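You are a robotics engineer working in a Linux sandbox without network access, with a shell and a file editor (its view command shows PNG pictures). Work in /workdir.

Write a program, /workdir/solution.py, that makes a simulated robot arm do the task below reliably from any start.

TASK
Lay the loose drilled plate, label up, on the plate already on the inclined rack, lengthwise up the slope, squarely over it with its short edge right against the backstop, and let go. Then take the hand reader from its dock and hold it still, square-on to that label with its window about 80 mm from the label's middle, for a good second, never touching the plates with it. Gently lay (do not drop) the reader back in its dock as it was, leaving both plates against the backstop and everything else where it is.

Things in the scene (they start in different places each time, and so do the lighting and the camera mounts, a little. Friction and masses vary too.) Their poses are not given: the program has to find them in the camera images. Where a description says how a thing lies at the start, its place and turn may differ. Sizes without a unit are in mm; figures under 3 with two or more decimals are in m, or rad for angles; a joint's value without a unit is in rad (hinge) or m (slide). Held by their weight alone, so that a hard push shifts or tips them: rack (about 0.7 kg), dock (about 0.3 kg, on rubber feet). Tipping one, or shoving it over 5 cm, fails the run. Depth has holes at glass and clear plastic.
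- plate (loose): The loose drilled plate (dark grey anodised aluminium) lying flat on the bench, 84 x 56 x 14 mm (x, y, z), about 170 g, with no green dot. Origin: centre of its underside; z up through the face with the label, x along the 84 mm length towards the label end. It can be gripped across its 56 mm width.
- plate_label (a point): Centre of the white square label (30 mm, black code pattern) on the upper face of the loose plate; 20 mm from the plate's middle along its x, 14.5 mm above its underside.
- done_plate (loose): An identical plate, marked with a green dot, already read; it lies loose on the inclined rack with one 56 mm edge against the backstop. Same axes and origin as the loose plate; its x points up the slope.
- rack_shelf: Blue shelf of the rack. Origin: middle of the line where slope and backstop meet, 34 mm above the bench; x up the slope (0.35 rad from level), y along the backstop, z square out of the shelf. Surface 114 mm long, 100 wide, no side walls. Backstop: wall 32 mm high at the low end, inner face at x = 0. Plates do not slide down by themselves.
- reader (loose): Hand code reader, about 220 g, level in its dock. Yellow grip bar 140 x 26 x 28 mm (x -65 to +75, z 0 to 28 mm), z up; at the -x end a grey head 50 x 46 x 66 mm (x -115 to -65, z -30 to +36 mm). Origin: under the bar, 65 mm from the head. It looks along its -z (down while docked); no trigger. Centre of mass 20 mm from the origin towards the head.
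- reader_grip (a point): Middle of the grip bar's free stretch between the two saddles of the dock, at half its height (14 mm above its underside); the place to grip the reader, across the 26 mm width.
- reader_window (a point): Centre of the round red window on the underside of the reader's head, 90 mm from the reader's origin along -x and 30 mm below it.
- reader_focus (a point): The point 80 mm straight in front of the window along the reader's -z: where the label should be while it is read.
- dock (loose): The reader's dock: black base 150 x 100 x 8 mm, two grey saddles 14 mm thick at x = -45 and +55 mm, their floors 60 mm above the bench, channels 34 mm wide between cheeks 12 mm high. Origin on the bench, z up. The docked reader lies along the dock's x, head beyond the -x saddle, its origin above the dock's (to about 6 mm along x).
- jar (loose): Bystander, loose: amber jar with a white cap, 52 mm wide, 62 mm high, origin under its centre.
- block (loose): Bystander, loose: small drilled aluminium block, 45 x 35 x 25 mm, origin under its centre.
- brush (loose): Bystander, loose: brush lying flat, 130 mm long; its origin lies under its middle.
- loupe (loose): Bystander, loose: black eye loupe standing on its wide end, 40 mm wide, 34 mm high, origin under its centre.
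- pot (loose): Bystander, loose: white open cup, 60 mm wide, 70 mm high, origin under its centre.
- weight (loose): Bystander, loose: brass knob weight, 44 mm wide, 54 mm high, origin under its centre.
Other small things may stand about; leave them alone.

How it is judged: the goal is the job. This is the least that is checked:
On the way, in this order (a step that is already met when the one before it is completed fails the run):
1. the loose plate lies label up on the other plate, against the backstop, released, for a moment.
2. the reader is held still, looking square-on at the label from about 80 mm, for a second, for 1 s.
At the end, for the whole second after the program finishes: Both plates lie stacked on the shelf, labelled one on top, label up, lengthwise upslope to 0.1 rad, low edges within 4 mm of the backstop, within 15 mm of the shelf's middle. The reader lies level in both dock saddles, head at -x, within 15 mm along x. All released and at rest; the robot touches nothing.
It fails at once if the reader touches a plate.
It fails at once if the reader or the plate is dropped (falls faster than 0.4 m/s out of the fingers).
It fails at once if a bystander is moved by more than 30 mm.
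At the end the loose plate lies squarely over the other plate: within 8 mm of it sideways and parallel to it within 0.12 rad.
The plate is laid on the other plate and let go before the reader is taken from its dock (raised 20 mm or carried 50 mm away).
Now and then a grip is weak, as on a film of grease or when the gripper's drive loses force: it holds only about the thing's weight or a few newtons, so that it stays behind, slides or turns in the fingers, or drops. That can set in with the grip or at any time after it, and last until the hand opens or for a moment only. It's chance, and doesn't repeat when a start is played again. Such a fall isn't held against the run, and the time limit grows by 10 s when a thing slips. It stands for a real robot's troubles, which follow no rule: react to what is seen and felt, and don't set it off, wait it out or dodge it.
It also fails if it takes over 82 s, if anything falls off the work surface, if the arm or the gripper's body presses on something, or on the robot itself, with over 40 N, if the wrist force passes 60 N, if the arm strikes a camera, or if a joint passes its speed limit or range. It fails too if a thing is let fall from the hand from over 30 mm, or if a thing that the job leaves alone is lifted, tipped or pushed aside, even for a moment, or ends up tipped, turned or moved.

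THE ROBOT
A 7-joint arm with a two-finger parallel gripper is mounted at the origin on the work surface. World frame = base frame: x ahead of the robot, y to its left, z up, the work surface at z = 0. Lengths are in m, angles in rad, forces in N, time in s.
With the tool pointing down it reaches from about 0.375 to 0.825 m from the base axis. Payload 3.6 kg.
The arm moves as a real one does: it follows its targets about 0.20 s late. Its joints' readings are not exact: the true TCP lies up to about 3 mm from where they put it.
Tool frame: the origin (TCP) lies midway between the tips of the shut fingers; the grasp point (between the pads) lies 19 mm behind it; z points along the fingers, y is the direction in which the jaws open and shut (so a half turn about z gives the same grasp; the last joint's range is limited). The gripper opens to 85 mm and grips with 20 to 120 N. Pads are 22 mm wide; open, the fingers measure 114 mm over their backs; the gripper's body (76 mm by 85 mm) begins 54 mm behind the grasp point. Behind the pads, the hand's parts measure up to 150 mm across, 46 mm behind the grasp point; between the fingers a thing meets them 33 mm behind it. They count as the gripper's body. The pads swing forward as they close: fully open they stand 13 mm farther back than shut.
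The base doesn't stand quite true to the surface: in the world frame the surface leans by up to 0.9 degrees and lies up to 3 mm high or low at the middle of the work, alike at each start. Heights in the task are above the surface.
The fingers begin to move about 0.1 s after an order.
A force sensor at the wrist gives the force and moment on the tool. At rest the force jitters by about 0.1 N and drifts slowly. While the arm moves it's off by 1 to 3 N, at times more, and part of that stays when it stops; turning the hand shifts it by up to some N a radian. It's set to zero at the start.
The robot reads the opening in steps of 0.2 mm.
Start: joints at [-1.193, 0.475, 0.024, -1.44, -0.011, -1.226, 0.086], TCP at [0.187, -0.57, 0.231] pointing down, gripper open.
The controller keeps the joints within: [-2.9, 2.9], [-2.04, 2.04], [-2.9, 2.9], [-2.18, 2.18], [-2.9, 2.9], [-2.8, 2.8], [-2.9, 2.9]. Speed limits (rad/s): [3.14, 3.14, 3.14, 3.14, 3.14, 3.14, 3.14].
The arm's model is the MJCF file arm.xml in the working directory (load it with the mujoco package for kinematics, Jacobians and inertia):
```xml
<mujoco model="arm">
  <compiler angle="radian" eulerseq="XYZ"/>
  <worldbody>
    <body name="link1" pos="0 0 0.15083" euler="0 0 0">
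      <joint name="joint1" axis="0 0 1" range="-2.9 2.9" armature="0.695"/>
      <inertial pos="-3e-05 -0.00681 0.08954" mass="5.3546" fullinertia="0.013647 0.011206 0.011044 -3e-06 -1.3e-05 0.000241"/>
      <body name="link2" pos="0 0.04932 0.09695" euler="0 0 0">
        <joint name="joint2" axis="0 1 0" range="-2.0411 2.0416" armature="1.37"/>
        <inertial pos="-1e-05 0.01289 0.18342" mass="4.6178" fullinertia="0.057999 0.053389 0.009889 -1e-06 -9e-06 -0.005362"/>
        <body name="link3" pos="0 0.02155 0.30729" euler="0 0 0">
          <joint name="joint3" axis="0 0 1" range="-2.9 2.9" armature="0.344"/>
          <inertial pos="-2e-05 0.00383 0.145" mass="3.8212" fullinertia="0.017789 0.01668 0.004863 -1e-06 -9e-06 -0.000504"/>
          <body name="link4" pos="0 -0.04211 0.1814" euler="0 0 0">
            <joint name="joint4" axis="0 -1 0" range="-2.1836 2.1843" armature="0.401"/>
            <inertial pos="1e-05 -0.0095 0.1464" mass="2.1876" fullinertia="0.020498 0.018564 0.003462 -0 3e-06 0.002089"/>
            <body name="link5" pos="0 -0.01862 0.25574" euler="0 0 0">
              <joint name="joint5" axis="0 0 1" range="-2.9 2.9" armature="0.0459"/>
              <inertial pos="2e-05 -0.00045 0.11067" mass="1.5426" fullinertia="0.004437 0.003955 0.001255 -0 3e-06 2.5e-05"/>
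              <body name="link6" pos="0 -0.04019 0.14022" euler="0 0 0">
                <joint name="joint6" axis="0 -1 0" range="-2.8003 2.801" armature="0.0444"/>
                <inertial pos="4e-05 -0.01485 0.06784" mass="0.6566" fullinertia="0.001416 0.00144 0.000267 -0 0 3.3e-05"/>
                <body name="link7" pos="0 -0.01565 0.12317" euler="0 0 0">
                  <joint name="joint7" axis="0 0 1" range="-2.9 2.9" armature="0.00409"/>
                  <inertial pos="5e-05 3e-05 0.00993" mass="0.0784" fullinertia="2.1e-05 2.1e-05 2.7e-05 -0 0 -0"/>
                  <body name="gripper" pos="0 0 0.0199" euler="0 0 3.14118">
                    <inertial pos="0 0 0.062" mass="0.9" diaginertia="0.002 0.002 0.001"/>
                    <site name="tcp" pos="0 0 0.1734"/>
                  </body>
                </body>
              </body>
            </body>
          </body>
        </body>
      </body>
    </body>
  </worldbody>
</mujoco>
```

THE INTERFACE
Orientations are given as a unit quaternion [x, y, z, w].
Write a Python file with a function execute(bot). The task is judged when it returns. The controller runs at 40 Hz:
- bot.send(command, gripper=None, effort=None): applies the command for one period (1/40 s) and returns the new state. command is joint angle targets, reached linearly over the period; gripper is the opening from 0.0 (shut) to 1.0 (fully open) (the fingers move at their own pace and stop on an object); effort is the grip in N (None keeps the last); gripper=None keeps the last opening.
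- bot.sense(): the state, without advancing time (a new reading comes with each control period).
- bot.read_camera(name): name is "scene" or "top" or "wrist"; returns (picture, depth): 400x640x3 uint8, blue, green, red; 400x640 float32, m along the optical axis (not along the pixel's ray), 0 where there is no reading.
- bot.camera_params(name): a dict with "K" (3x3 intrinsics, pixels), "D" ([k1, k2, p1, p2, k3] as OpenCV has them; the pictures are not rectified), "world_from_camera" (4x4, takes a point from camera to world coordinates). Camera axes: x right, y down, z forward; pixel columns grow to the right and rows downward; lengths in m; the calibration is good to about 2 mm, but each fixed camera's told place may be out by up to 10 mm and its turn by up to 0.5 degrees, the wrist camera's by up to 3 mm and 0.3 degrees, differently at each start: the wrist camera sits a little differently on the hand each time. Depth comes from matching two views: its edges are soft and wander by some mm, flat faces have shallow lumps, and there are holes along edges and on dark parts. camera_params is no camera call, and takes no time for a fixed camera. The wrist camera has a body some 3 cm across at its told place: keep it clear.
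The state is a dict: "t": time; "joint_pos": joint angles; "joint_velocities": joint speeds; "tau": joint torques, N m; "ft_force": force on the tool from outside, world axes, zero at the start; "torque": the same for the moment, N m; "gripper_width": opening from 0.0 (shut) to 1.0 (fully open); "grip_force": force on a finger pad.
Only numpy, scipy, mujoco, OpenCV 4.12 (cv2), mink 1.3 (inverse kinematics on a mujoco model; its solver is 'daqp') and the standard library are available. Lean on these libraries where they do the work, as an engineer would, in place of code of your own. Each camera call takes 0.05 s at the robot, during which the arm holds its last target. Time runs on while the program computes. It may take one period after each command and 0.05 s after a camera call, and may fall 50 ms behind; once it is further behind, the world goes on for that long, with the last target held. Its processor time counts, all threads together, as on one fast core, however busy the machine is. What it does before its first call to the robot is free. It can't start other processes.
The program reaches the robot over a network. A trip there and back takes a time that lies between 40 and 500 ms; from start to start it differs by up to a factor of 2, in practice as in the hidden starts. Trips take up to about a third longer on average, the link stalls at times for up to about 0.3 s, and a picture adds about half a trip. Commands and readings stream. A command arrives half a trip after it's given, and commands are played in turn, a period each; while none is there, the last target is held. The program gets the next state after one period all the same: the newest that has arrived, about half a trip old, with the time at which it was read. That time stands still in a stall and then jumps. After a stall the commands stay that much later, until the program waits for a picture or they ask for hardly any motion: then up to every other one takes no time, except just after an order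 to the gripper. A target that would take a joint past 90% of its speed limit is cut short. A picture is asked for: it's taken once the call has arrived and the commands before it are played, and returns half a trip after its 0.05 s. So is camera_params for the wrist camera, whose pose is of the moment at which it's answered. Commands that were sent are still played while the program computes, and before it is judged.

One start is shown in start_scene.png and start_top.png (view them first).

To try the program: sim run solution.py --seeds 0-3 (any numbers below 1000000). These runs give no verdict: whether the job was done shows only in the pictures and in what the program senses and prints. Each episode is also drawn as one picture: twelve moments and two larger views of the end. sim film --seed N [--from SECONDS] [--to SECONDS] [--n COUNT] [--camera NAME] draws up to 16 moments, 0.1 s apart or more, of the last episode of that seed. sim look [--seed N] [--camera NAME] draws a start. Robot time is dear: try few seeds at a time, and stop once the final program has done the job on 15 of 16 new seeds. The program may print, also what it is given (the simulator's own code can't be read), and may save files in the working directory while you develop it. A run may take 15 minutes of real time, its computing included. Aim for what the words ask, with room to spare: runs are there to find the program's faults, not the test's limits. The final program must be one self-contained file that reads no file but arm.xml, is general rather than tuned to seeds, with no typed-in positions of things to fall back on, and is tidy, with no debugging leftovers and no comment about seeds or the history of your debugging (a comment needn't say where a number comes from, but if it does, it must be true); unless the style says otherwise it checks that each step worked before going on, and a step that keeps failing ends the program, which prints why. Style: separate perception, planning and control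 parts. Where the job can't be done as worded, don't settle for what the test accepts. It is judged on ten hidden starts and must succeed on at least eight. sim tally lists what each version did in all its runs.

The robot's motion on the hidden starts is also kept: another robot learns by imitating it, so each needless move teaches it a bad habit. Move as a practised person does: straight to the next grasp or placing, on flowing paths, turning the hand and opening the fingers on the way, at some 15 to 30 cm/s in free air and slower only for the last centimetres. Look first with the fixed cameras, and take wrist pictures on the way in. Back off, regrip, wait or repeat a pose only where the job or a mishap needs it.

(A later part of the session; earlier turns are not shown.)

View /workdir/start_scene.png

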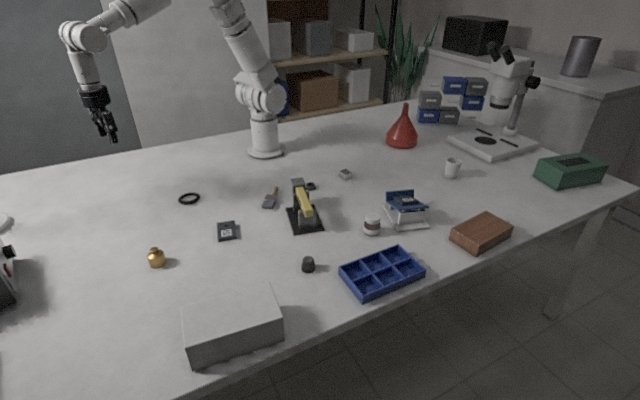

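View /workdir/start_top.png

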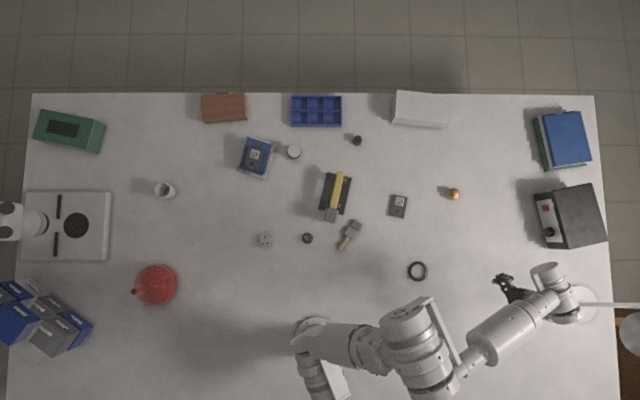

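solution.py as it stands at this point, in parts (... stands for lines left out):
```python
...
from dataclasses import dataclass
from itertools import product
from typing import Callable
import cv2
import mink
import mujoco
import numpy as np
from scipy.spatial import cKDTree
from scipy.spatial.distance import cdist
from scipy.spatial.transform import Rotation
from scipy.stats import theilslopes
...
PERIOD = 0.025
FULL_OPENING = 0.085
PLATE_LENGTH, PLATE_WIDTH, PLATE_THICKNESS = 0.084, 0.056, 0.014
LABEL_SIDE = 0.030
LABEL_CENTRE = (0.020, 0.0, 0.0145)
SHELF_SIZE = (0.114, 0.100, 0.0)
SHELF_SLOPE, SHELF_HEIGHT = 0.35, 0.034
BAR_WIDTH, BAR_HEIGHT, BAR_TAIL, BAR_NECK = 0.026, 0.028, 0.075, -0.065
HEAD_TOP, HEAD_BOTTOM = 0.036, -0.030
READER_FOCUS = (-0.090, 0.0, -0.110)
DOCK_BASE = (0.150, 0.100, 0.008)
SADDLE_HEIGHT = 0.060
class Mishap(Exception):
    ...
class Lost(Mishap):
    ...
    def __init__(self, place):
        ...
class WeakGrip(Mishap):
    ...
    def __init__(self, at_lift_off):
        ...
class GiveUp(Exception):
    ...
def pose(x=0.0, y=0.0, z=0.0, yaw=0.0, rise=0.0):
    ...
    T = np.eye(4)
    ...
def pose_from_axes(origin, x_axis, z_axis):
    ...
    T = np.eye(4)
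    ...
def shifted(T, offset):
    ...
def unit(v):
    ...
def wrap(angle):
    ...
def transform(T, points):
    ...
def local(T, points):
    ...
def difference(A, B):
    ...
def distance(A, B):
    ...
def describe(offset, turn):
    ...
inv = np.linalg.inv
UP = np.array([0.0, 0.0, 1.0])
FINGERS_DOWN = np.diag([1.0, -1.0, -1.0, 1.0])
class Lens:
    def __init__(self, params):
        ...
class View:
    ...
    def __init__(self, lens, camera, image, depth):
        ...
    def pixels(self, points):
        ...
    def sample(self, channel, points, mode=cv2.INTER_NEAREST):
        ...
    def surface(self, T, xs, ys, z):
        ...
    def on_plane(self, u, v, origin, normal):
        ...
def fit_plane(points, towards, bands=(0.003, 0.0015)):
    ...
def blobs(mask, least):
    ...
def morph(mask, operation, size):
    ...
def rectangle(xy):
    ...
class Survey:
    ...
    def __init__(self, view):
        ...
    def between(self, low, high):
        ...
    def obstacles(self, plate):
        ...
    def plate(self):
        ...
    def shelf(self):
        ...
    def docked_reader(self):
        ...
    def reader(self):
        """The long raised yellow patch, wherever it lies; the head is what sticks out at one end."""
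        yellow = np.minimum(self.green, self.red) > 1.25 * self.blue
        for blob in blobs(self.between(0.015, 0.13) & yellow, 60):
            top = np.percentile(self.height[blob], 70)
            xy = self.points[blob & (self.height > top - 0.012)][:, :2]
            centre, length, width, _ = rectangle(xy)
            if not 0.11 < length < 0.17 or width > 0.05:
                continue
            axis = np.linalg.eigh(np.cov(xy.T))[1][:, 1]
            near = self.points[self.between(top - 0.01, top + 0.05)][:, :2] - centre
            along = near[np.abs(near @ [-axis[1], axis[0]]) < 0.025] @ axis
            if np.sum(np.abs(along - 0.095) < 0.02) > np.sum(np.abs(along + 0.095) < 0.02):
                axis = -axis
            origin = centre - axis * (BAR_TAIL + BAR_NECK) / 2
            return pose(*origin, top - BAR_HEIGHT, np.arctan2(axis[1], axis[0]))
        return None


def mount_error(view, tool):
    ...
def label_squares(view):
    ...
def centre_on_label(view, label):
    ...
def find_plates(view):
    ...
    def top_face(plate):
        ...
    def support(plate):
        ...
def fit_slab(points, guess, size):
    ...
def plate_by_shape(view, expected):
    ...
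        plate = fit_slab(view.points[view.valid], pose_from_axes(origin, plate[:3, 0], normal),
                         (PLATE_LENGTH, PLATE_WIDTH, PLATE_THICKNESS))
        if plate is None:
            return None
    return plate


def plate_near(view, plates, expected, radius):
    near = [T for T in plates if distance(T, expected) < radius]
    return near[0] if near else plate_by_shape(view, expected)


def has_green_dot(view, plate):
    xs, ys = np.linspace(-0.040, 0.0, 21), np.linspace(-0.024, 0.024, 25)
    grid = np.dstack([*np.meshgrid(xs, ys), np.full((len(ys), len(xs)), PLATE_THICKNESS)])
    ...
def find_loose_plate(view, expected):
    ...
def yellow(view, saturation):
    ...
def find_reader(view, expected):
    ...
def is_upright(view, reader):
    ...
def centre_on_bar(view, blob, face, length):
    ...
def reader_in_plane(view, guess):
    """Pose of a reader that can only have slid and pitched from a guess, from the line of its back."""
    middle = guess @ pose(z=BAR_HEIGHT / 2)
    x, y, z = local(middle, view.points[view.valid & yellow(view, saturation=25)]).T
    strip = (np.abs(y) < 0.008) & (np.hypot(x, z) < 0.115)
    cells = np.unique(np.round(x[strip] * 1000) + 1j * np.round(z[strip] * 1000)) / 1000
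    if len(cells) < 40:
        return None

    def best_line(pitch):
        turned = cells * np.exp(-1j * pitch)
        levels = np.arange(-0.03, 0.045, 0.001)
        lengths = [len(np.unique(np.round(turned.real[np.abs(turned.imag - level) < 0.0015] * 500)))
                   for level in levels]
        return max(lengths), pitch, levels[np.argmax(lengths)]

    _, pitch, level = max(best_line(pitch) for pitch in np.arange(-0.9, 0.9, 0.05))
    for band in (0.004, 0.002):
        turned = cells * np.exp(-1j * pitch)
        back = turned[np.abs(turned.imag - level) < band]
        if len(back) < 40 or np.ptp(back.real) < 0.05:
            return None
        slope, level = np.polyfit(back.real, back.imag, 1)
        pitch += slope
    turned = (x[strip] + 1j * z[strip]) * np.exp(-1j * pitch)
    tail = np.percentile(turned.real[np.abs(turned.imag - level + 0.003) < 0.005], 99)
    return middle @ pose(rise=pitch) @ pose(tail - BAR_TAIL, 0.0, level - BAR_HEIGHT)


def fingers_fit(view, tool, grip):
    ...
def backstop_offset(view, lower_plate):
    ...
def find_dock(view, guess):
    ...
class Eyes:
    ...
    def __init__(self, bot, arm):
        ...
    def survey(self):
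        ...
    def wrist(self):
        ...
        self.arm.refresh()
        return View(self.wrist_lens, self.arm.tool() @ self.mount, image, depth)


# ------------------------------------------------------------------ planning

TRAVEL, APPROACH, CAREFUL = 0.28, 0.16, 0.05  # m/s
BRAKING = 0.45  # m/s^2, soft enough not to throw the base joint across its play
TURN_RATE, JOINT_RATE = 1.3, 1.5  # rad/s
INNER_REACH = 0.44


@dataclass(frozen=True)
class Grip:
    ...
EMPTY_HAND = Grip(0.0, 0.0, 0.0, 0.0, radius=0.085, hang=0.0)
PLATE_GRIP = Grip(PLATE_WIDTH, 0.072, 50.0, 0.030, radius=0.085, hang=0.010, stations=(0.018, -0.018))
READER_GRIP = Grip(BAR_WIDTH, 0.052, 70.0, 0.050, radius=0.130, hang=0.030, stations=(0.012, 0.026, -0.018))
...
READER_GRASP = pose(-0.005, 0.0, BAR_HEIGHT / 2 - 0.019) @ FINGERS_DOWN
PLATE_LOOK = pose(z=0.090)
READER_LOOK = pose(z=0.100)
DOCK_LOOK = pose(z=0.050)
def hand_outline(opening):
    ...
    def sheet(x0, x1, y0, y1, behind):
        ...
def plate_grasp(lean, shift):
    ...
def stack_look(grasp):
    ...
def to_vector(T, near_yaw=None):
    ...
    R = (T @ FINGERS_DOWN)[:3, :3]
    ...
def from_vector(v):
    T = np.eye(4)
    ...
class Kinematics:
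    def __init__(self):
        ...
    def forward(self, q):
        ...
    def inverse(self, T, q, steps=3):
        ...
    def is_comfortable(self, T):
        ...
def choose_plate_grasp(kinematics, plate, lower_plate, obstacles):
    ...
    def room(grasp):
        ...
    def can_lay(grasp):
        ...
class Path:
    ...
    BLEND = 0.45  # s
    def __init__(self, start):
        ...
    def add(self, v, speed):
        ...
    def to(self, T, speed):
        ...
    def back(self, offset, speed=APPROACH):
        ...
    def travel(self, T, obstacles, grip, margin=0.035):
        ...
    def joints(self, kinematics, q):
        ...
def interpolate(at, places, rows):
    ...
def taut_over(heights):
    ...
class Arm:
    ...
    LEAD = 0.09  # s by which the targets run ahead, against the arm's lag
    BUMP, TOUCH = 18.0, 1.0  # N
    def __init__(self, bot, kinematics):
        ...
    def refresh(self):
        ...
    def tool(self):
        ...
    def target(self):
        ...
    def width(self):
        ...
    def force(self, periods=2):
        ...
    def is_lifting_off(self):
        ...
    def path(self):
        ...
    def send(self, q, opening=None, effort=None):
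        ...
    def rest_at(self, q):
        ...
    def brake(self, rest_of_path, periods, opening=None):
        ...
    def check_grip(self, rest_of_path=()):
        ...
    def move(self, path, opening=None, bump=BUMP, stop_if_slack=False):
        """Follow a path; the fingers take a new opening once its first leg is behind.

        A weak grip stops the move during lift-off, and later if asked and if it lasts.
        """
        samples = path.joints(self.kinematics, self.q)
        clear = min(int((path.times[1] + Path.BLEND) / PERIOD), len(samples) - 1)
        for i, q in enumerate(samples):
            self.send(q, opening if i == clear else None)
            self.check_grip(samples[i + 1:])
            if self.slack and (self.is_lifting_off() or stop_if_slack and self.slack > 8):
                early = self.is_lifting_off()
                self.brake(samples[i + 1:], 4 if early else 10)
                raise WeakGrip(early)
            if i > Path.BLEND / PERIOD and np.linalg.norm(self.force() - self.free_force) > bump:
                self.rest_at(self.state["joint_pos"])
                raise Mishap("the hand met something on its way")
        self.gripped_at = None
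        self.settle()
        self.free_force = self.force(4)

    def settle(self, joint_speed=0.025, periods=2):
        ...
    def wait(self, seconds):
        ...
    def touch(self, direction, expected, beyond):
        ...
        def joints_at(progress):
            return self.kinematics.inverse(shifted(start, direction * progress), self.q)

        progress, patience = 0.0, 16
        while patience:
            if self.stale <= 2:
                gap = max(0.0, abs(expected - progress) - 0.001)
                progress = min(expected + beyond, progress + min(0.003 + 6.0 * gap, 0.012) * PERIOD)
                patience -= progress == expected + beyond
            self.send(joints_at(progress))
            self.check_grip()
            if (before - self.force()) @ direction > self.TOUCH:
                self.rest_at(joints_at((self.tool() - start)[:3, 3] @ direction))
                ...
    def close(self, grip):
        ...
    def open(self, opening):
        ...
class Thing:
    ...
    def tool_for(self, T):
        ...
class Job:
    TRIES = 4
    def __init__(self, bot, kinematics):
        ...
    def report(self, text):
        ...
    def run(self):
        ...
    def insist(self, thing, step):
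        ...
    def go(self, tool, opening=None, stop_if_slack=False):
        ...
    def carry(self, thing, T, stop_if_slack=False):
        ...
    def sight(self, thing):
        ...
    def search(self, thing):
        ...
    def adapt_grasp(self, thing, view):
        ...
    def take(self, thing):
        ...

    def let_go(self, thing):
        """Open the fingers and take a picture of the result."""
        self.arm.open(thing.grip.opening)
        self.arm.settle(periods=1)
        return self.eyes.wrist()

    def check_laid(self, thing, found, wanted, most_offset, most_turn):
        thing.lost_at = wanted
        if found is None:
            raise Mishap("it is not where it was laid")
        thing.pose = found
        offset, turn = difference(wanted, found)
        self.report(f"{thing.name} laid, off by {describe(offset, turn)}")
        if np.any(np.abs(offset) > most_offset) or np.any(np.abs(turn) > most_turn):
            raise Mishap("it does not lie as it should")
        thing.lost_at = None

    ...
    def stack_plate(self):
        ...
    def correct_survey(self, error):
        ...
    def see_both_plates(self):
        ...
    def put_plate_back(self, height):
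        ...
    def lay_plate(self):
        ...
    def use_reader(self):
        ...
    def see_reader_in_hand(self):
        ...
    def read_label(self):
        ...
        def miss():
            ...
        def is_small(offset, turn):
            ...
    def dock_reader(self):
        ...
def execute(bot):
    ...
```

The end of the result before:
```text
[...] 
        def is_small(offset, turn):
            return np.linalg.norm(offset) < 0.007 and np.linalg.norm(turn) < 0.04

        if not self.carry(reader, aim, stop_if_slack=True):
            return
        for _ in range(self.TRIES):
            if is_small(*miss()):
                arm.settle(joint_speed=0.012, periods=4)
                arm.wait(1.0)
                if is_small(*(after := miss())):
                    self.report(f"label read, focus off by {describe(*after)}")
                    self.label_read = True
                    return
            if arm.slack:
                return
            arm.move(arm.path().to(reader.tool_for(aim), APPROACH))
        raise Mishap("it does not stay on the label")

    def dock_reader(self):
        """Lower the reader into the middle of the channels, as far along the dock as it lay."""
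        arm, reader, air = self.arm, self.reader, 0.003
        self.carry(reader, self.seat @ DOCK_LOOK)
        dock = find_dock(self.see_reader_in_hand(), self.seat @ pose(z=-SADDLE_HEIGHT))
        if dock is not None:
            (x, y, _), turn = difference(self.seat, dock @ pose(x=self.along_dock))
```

```bash
cd /workdir; python - <<'E'
s=open('solution.py').read()
def rep(a,b):
    global s
    assert s.count(a)==1,(s.count(a),a)
    s=s.replace(a,b)
rep("soft enough not to throw the base joint across its play","gentle because the base joint has play")
rep('''        yellow = np.minimum(self.green, self.red) > 1.25 * self.blue
        for blob in blobs(self.between(0.015, 0.13) & yellow, 60):''','''        yellowish = np.minimum(self.green, self.red) > 1.25 * self.blue
        for blob in blobs(self.between(0.015, 0.13) & yellowish, 60):''')
rep('''            if (before - self.force()) @ direction > self.TOUCH:
''','''            far_off = progress < expected - 0.004
            if (before - self.force()) @ direction > self.TOUCH * (3 if far_off else 1):
''')
rep('''                ticks''','''                ticks''') if False else None
rep('''def plate_near(view, plates, expected, radius):
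''','''def plate_near(view, plates, expected, radius):
    """The first of the labelled plates that is near an expected pose, or else a plate's shape there."""
''')
rep('''    strip = (np.abs(y) < 0.008) & (np.hypot(x, z) < 0.115)
''','''    strip = (np.abs(y) < 0.008) & (np.hypot(x, z) < 0.115)
    # The side profile as complex numbers x + iz, one for each square millimetre.
''')
rep('''    def check_laid(self, thing, found, wanted, most_offset, most_turn):
''','''    def check_laid(self, thing, found, wanted, most_offset, most_turn):
        """Unless the thing was found where it is wanted, mark it for taking again."""
''')
rep('''            if self.slack and (self.is_lifting_off() or stop_if_slack and self.slack > 8):
                early = self.is_lifting_off()
''','''            early = self.slack > 0 and self.is_lifting_off()
            if early or (stop_if_slack and self.slack > 8):
''')
open('solution.py','w').write(s)
E
tail -25 solution.py; sim run solution.py --seeds 5000-5015 | tee final.txt | grep -v drawn
```

```text
            arm.move(arm.path().to(reader.tool_for(aim), APPROACH))
        raise Mishap("it does not stay on the label")

    def dock_reader(self):
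        """Lower the reader into the middle of the channels, as far along the dock as it lay."""
        arm, reader, air = self.arm, self.reader, 0.003
        self.carry(reader, self.seat @ DOCK_LOOK)
        dock = find_dock(self.see_reader_in_hand(), self.seat @ pose(z=-SADDLE_HEIGHT))
        if dock is not None:
            (x, y, _), turn = difference(self.seat, dock @ pose(x=self.along_dock))
            self.seat = self.seat @ pose(x if abs(x) < 0.015 else 0.0, y, 0.0, turn[2])
        arm.move(arm.path().to(reader.tool_for(self.seat @ pose(z=0.020)), APPROACH)
                 .to(reader.tool_for(self.seat @ pose(z=air)), CAREFUL * 0.6), bump=7.0)
        self.exit = UP * reader.grip.lead_in
        arm.wait(0.1)
        self.report(f"saddles felt: {arm.touch(-UP, air, 0.004)}")
        found = reader_in_plane(self.let_go(reader), self.seat)
        self.check_laid(reader, found, self.seat, (0.007, 0.004, 0.004), 0.04)


def execute(bot):
    try:
        Job(bot, Kinematics()).run()
    except (GiveUp, Mishap) as reason:
        print(f"stopped: {reason}")
seed 5000: ran (31.28 s, 0.1 s of it while the program computed)
  peaks (forces smoothed over 0.04 s; joint_speed as a share of its limit): {'wrist_N': 14.66, 'joint_speed': 0.46}
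  printed:
     12.0 s  backstop felt: True, lower plate felt: True
     12.6 s  plate laid, off by [0.9 0.1 1. ] mm, [0.003 0.009 0.002] rad
     22.7 s  label read, focus off by [-1.3  0.   0.6] mm, [-0.     0.008  0.   ] rad
     28.1 s  saddles felt: True
     28.8 s  reader laid, off by [-0.1 -0.   0.4] mm, [-0.     0.008 -0.   ] rad
     29.9 s  done
seed 5001: ran (31.37 s, 0.05 s of it while the program computed)
  peaks (forces smoothed over 0.04 s; joint_speed as a share of its limit): {'wrist_N': 11.16, 'joint_speed': 0.32}
  printed:
      8.9 s  plate: the grip went slack
     15.8 s  backstop felt: True, lower plate felt: True
     16.5 s  plate laid, off by [0.5 0.1 0.9] mm, [-0.005  0.013 -0.002] rad
     24.2 s  label read, focus off by [-0.7 -1.9  1.1] mm, [-0.001  0.004 -0.004] rad
     28.1 s  saddles felt: True
     28.8 s  reader laid, off by [-0.1  0.   0.7] mm, [-0.     0.005  0.   ] rad
     29.9 s  done
seed 5002: ran (31.14 s, 0.15 s of it while the program computed)
  peaks (forces smoothed over 0.04 s; joint_speed as a share of its limit): {'wrist_N': 13.26, 'joint_speed': 0.18}
  printed:
     10.9 s  backstop felt: True, lower plate felt: True
     11.6 s  plate laid, off by [0.8 0.3 0.5] mm, [-0.004  0.008  0.005] rad
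     22.4 s  label read, focus off by [-1.3  0.1  0.5] mm, [0.    0.008 0.   ] rad
     28.1 s  saddles felt: True
     28.6 s  reader laid, off by [ 0.  -0.   0.4] mm, [-0.     0.011 -0.   ] rad
     29.8 s  done
seed 5003: ran (28.11 s, 0.05 s of it while the program computed)
  peaks (forces smoothed over 0.04 s; joint_speed as a share of its limit): {'wrist_N': 12.3, 'joint_speed': 0.48}
  printed:
     11.8 s  backstop felt: True, lower plate felt: True
     12.4 s  plate laid, off by [ 0.8 -0.2  1.3] mm, [ 0.004  0.007 -0.002] rad
     20.6 s  label read, focus off by [-1.5 -0.1  1.6] mm, [-0.     0.014 -0.   ] rad
     24.8 s  saddles felt: True
     25.6 s  reader laid, off by [-0.2 -0.   0.7] mm, [-0.     0.012  0.   ] rad
     26.7 s  done
seed 5004: ran (28.75 s)
  peaks (forces smoothed over 0.04 s; joint_speed as a share of its limit): {'wrist_N': 15.77, 'joint_speed': 0.46}
  printed:
     10.9 s  backstop felt: True, lower plate felt: True
     11.6 s  plate laid, off by [ 0.7 -0.2  1. ] mm, [0.001 0.01  0.001] rad
     20.5 s  label read, focus off by [-1.4 -0.2  0.8] mm, [-0.    0.01 -0.  ] rad
     25.5 s  saddles felt: True
     26.2 s  reader laid, off by [-0.1 -0.   0.4] mm, [0.    0.014 0.   ] rad
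     27.3 s  done
seed 5005: ran (26.62 s)
  peaks (forces smoothed over 0.04 s; joint_speed as a share of its limit): {'wrist_N': 11.17, 'joint_speed': 0.37}
  printed:
     11.1 s  backstop felt: True, lower plate felt: True
     11.7 s  plate laid, off by [ 0.9 -0.2  0.4] mm, [ 0.003  0.006 -0.004] rad
     19.3 s  label read, focus off by [-2.1 -0.   1.2] mm, [-0.    0.01  0.  ] rad
     23.3 s  saddles felt: True
     23.9 s  reader laid, off by [0.4 0.  0.6] mm, [-0.     0.002 -0.   ] rad
     25.2 s  done
seed 5006: ran (31.53 s)
  peaks (forces smoothed over 0.04 s; joint_speed as a share of its limit): {'wrist_N': 12.05, 'joint_speed': 0.37}
  printed:
     13.4 s  backstop felt: True, lower plate felt: True
     14.0 s  plate laid, off by [0.7 0.  0.6] mm, [-0.     0.008  0.001] rad
     23.3 s  label read, focus off by [-0.9 -1.2  0.4] mm, [-0.001  0.008 -0.002] rad
     28.2 s  saddles felt: True
     28.8 s  reader laid, off by [-0.1  0.   0.3] mm, [-0.     0.014  0.   ] rad
     30.0 s  done
seed 5007: ran (30.41 s, 0.05 s of it while the program computed)
  peaks (forces smoothed over 0.04 s; joint_speed as a share of its limit): {'wrist_N': 17.26, 'joint_speed': 0.28}
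  printed:
     10.1 s  backstop felt: True, lower plate felt: True
     10.7 s  plate laid, off by [0.5 0.9 0.8] mm, [-0.005  0.006  0.001] rad
     21.6 s  label read, focus off by [-2.5 -0.   1.7] mm, [0.    0.014 0.   ] rad
     27.2 s  saddles felt: True
     27.9 s  reader laid, off by [0.2 0.  0.7] mm, [0.    0.006 0.   ] rad
     29.0 s  done
seed 5008: ran (33.52 s, 0.05 s of it while the program computed)
  peaks (forces smoothed over 0.04 s; joint_speed as a share of its limit): {'wrist_N': 13.86, 'joint_speed': 0.24}
  printed:
     10.8 s  backstop felt: True, lower plate felt: True
     11.3 s  plate laid, off by [0.8 0.1 1.2] mm, [-0.001  0.012  0.001] rad
     18.7 s  reader: the grip went slack
     25.1 s  label read, focus off by [-0.  -0.   0.1] mm, [-0.    -0.002  0.   ] rad
     30.4 s  saddles felt: True
     31.1 s  reader laid, off by [0.3 0.  0.6] mm, [-0.     0.002  0.   ] rad
     32.1 s  done
seed 5009: ran (30.19 s)
  peaks (forces smoothed over 0.04 s; joint_speed as a share of its limit): {'wrist_N': 12.47, 'joint_speed': 0.44}
  printed:
     13.1 s  backstop felt: True, lower plate felt: True
     13.9 s  plate laid, off by [0.5 0.3 0.5] mm, [-0.001  0.01  -0.   ] rad
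     23.1 s  label read, focus off by [-0.2  0.1  0.1] mm, [0.    0.001 0.   ] rad
     27.0 s  saddles felt: True
     27.7 s  reader laid, off by [-0.  -0.   0.3] mm, [-0.     0.011 -0.   ] rad
     28.7 s  done
seed 5010: ran (26.66 s)
  peaks (forces smoothed over 0.04 s; joint_speed as a share of its limit): {'wrist_N': 10.82, 'joint_speed': 0.41}
  printed:
     10.5 s  backstop felt: True, lower plate felt: True
     11.0 s  plate laid, off by [0.3 1.  0.7] mm, [-0.004  0.005  0.001] rad
     19.1 s  label read, focus off by [-0.  -0.1  0.8] mm, [-0.    0.01 -0.  ] rad
     23.6 s  saddles felt: True
     24.2 s  reader laid, off by [-0.4  0.   0.3] mm, [0.    0.014 0.   ] rad
     25.3 s  done
seed 5011: ran (29.09 s)
  peaks (forces smoothed over 0.04 s; joint_speed as a share of its limit): {'wrist_N': 17.62, 'joint_speed': 0.47}
  printed:
     12.1 s  backstop felt: True, lower plate felt: True
     12.6 s  plate laid, off by [ 0.5 -0.3  1.4] mm, [-0.001  0.008  0.001] rad
     21.4 s  label read, focus off by [-1.2 -0.3  1.4] mm, [-0.     0.009 -0.   ] rad
     26.1 s  saddles felt: True
     26.6 s  reader laid, off by [0.1 0.  0.7] mm, [-0.     0.005 -0.   ] rad
     27.7 s  done
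seed 5012: ran (30.31 s)
  peaks (forces smoothed over 0.04 s; joint_speed as a share of its limit): {'wrist_N': 17.05, 'joint_speed': 0.31}
  printed:
     11.4 s  backstop felt: True, lower plate felt: True
     11.9 s  plate laid, off by [ 0.6 -0.2  0.9] mm, [-0.001  0.008 -0.001] rad
     22.0 s  label read, focus off by [-0.7 -0.2  0.9] mm, [-0.    0.01 -0.  ] rad
     27.2 s  saddles felt: True
     27.8 s  reader laid, off by [-0.2  0.   0.3] mm, [-0.     0.013  0.   ] rad
     28.9 s  done
seed 5013: ran (29.88 s)
  peaks (forces smoothed over 0.04 s; joint_speed as a share of its limit): {'wrist_N': 12.07, 'joint_speed': 0.33}
  printed:
     12.7 s  backstop felt: True, lower plate felt: True
     13.2 s  plate laid, off by [0.7 0.4 0.5] mm, [-0.002  0.004  0.001] rad
     22.0 s  label read, focus off by [-1.1 -0.   0.9] mm, [0.   0.01 0.  ] rad
     26.9 s  saddles felt: True
     27.4 s  reader laid, off by [-0.2 -0.   0.4] mm, [0.    0.014 0.   ] rad
     28.5 s  done
seed 5014: ran (30.83 s, 0.1 s of it while the program computed)
  peaks (forces smoothed over 0.04 s; joint_speed as a share of its limit): {'wrist_N': 11.18, 'joint_speed': 0.28}
  printed:
     11.2 s  backstop felt: True, lower plate felt: True
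     11.8 s  plate laid, off by [0.5 0.4 1.3] mm, [ 0.001  0.001 -0.004] rad
     22.2 s  label read, focus off by [-0.3 -0.2  0.5] mm, [-0.     0.001 -0.   ] rad
     27.8 s  saddles felt: True
     28.4 s  reader laid, off by [0.1 0.  0.6] mm, [ 0.     0.003 -0.   ] rad
     29.5 s  done
seed 5015: ran (30.3 s, 0.05 s of it while the program computed)
  peaks (forces smoothed over 0.04 s; joint_speed as a share of its limit): {'wrist_N': 13.51, 'joint_speed': 0.3}
  printed:
     13.8 s  backstop felt: True, lower plate felt: True
     14.3 s  plate laid, off by [ 1.  -0.7  0.6] mm, [0.    0.006 0.001] rad
     22.8 s  label read, focus off by [-1.9  0.1  1. ] mm, [0.    0.011 0.   ] rad
     27.2 s  saddles felt: True
     27.8 s  reader laid, off by [-0.1 -0.   0.4] mm, [-0.     0.013  0.   ] rad
     28.9 s  done
16 run
```

```bash
cd /workdir; python - <<'E'
import cv2,numpy as np,re
F=re.findall(r'picture: (\S+)',open('final.txt').read());o=[]
for f in F:
    im=cv2.imread(f);t=np.hstack([cv2.resize(im[675:1125,150:450],(180,270)),cv2.resize(im[790:990,740:1080],(459,270),interpolation=cv2.INTER_CUBIC)])
    cv2.putText(t,f[-8:-4],(3,265),0,.6,(0,0,255),2);o.append(t)
o+=[o[0]*0]*2
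cv2.imwrite('m.png',np.vstack([np.hstack(o[i:i+3]) for i in range(0,18,3)]))
E
sim film --seed 5009 --from 20.9 --to 23.9 --n 8 --camera scene; cp pics/$(ls -t pics | head -1) f.png; sim tally | tail -30
```

View /workdir/m.png

View /workdir/f.png

```text
picture: /workdir/pics/part_6_5009.png
versions 1-3: 13 runs
version 4, dev.py: 3 runs, on seeds 0-2; peak wrist force 64 N, highest fall 0 mm, largest shift of a thing to be left alone 0 mm
version 5, dev.py: 3 runs, on seeds 0-2; peak wrist force 14 N, highest fall 0 mm, largest shift of a thing to be left alone 0 mm
version 6, dev.py: 8 runs, on seeds 10-17; peak wrist force 19 N, highest fall 0 mm, largest shift of a thing to be left alone 0 mm
version 7, dev.py: 1 runs, on seeds 3; peak wrist force 20 N, highest fall 95 mm, largest shift of a thing to be left alone 48 mm
version 8, dev.py: 2 runs, on seeds 4-5; peak wrist force 16 N, highest fall 0 mm, largest shift of a thing to be left alone 0 mm
version 9, dev.py: 12 runs, on seeds 20-31; peak wrist force 17 N, highest fall 0 mm, largest shift of a thing to be left alone 0 mm
version 10, probe3.py: 40 runs, on seeds 100-139; peak wrist force 0 N, highest fall 0 mm, largest shift of a thing to be left alone 0 mm
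version 11, dev.py: 5 runs, on seeds 25,101,105,116,132; peak wrist force 14 N, highest fall 0 mm, largest shift of a thing to be left alone 0 mm
version 12, dev.py: 2 runs, on seeds 1-2; peak wrist force 60 N, highest fall 0 mm, largest shift of a thing to be left alone 0 mm
version 13, dev.py: 2 runs, on seeds 1-2; peak wrist force 13 N, highest fall 0 mm, largest shift of a thing to be left alone 0 mm
version 14, dev.py: 3 runs, on seeds 0,12,21; peak wrist force 18 N, highest fall 72 mm, largest shift of a thing to be left alone 11 mm
version 15, solution.py as it stands: 16 runs, on seeds 5000-5015; peak wrist force 18 N, highest fall 0 mm, largest shift of a thing to be left alone 0 mm
```

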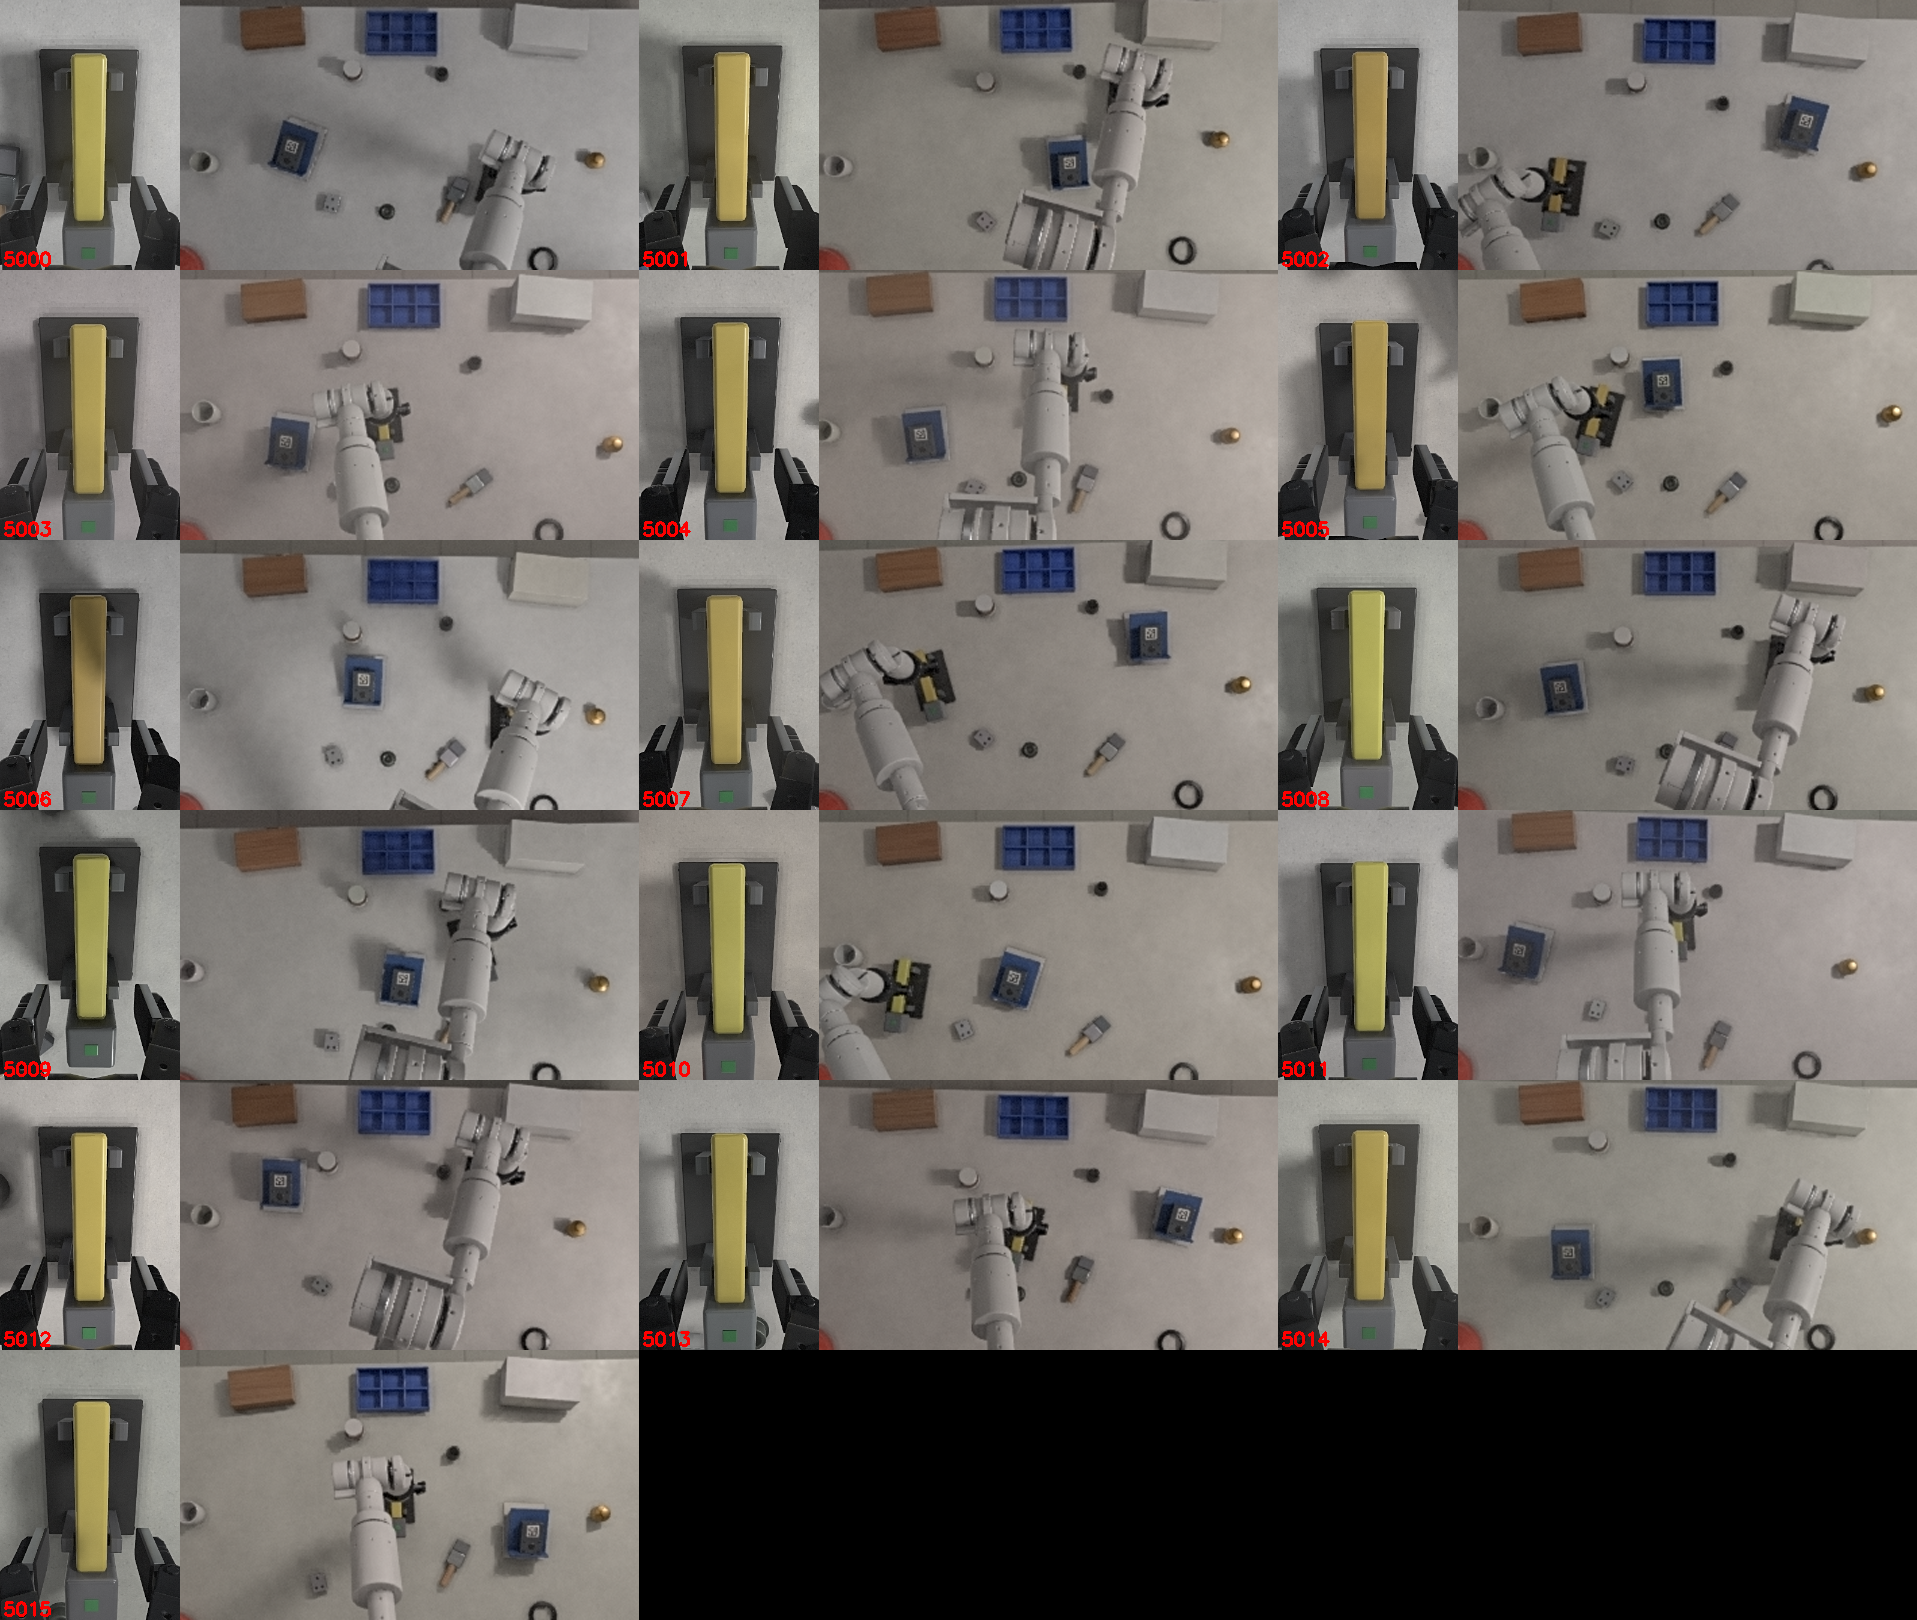

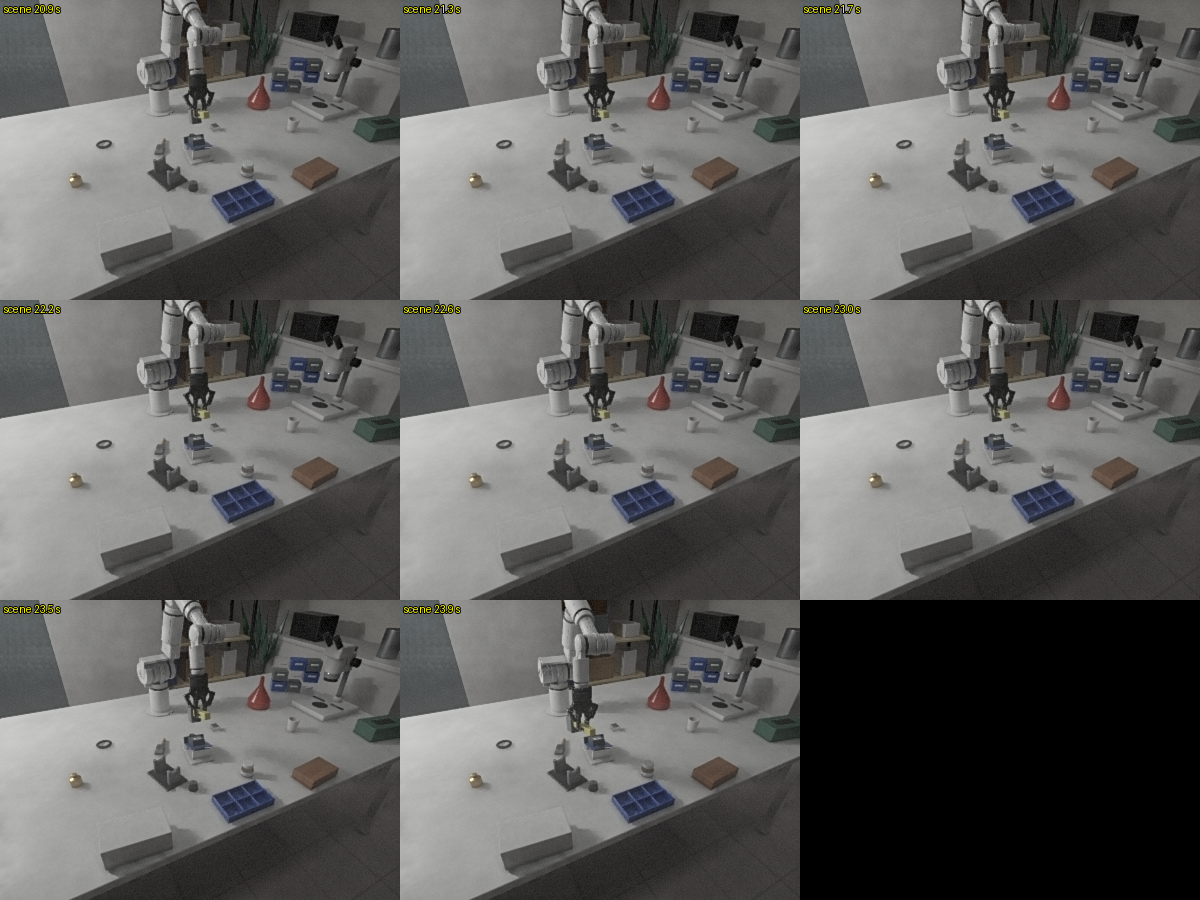

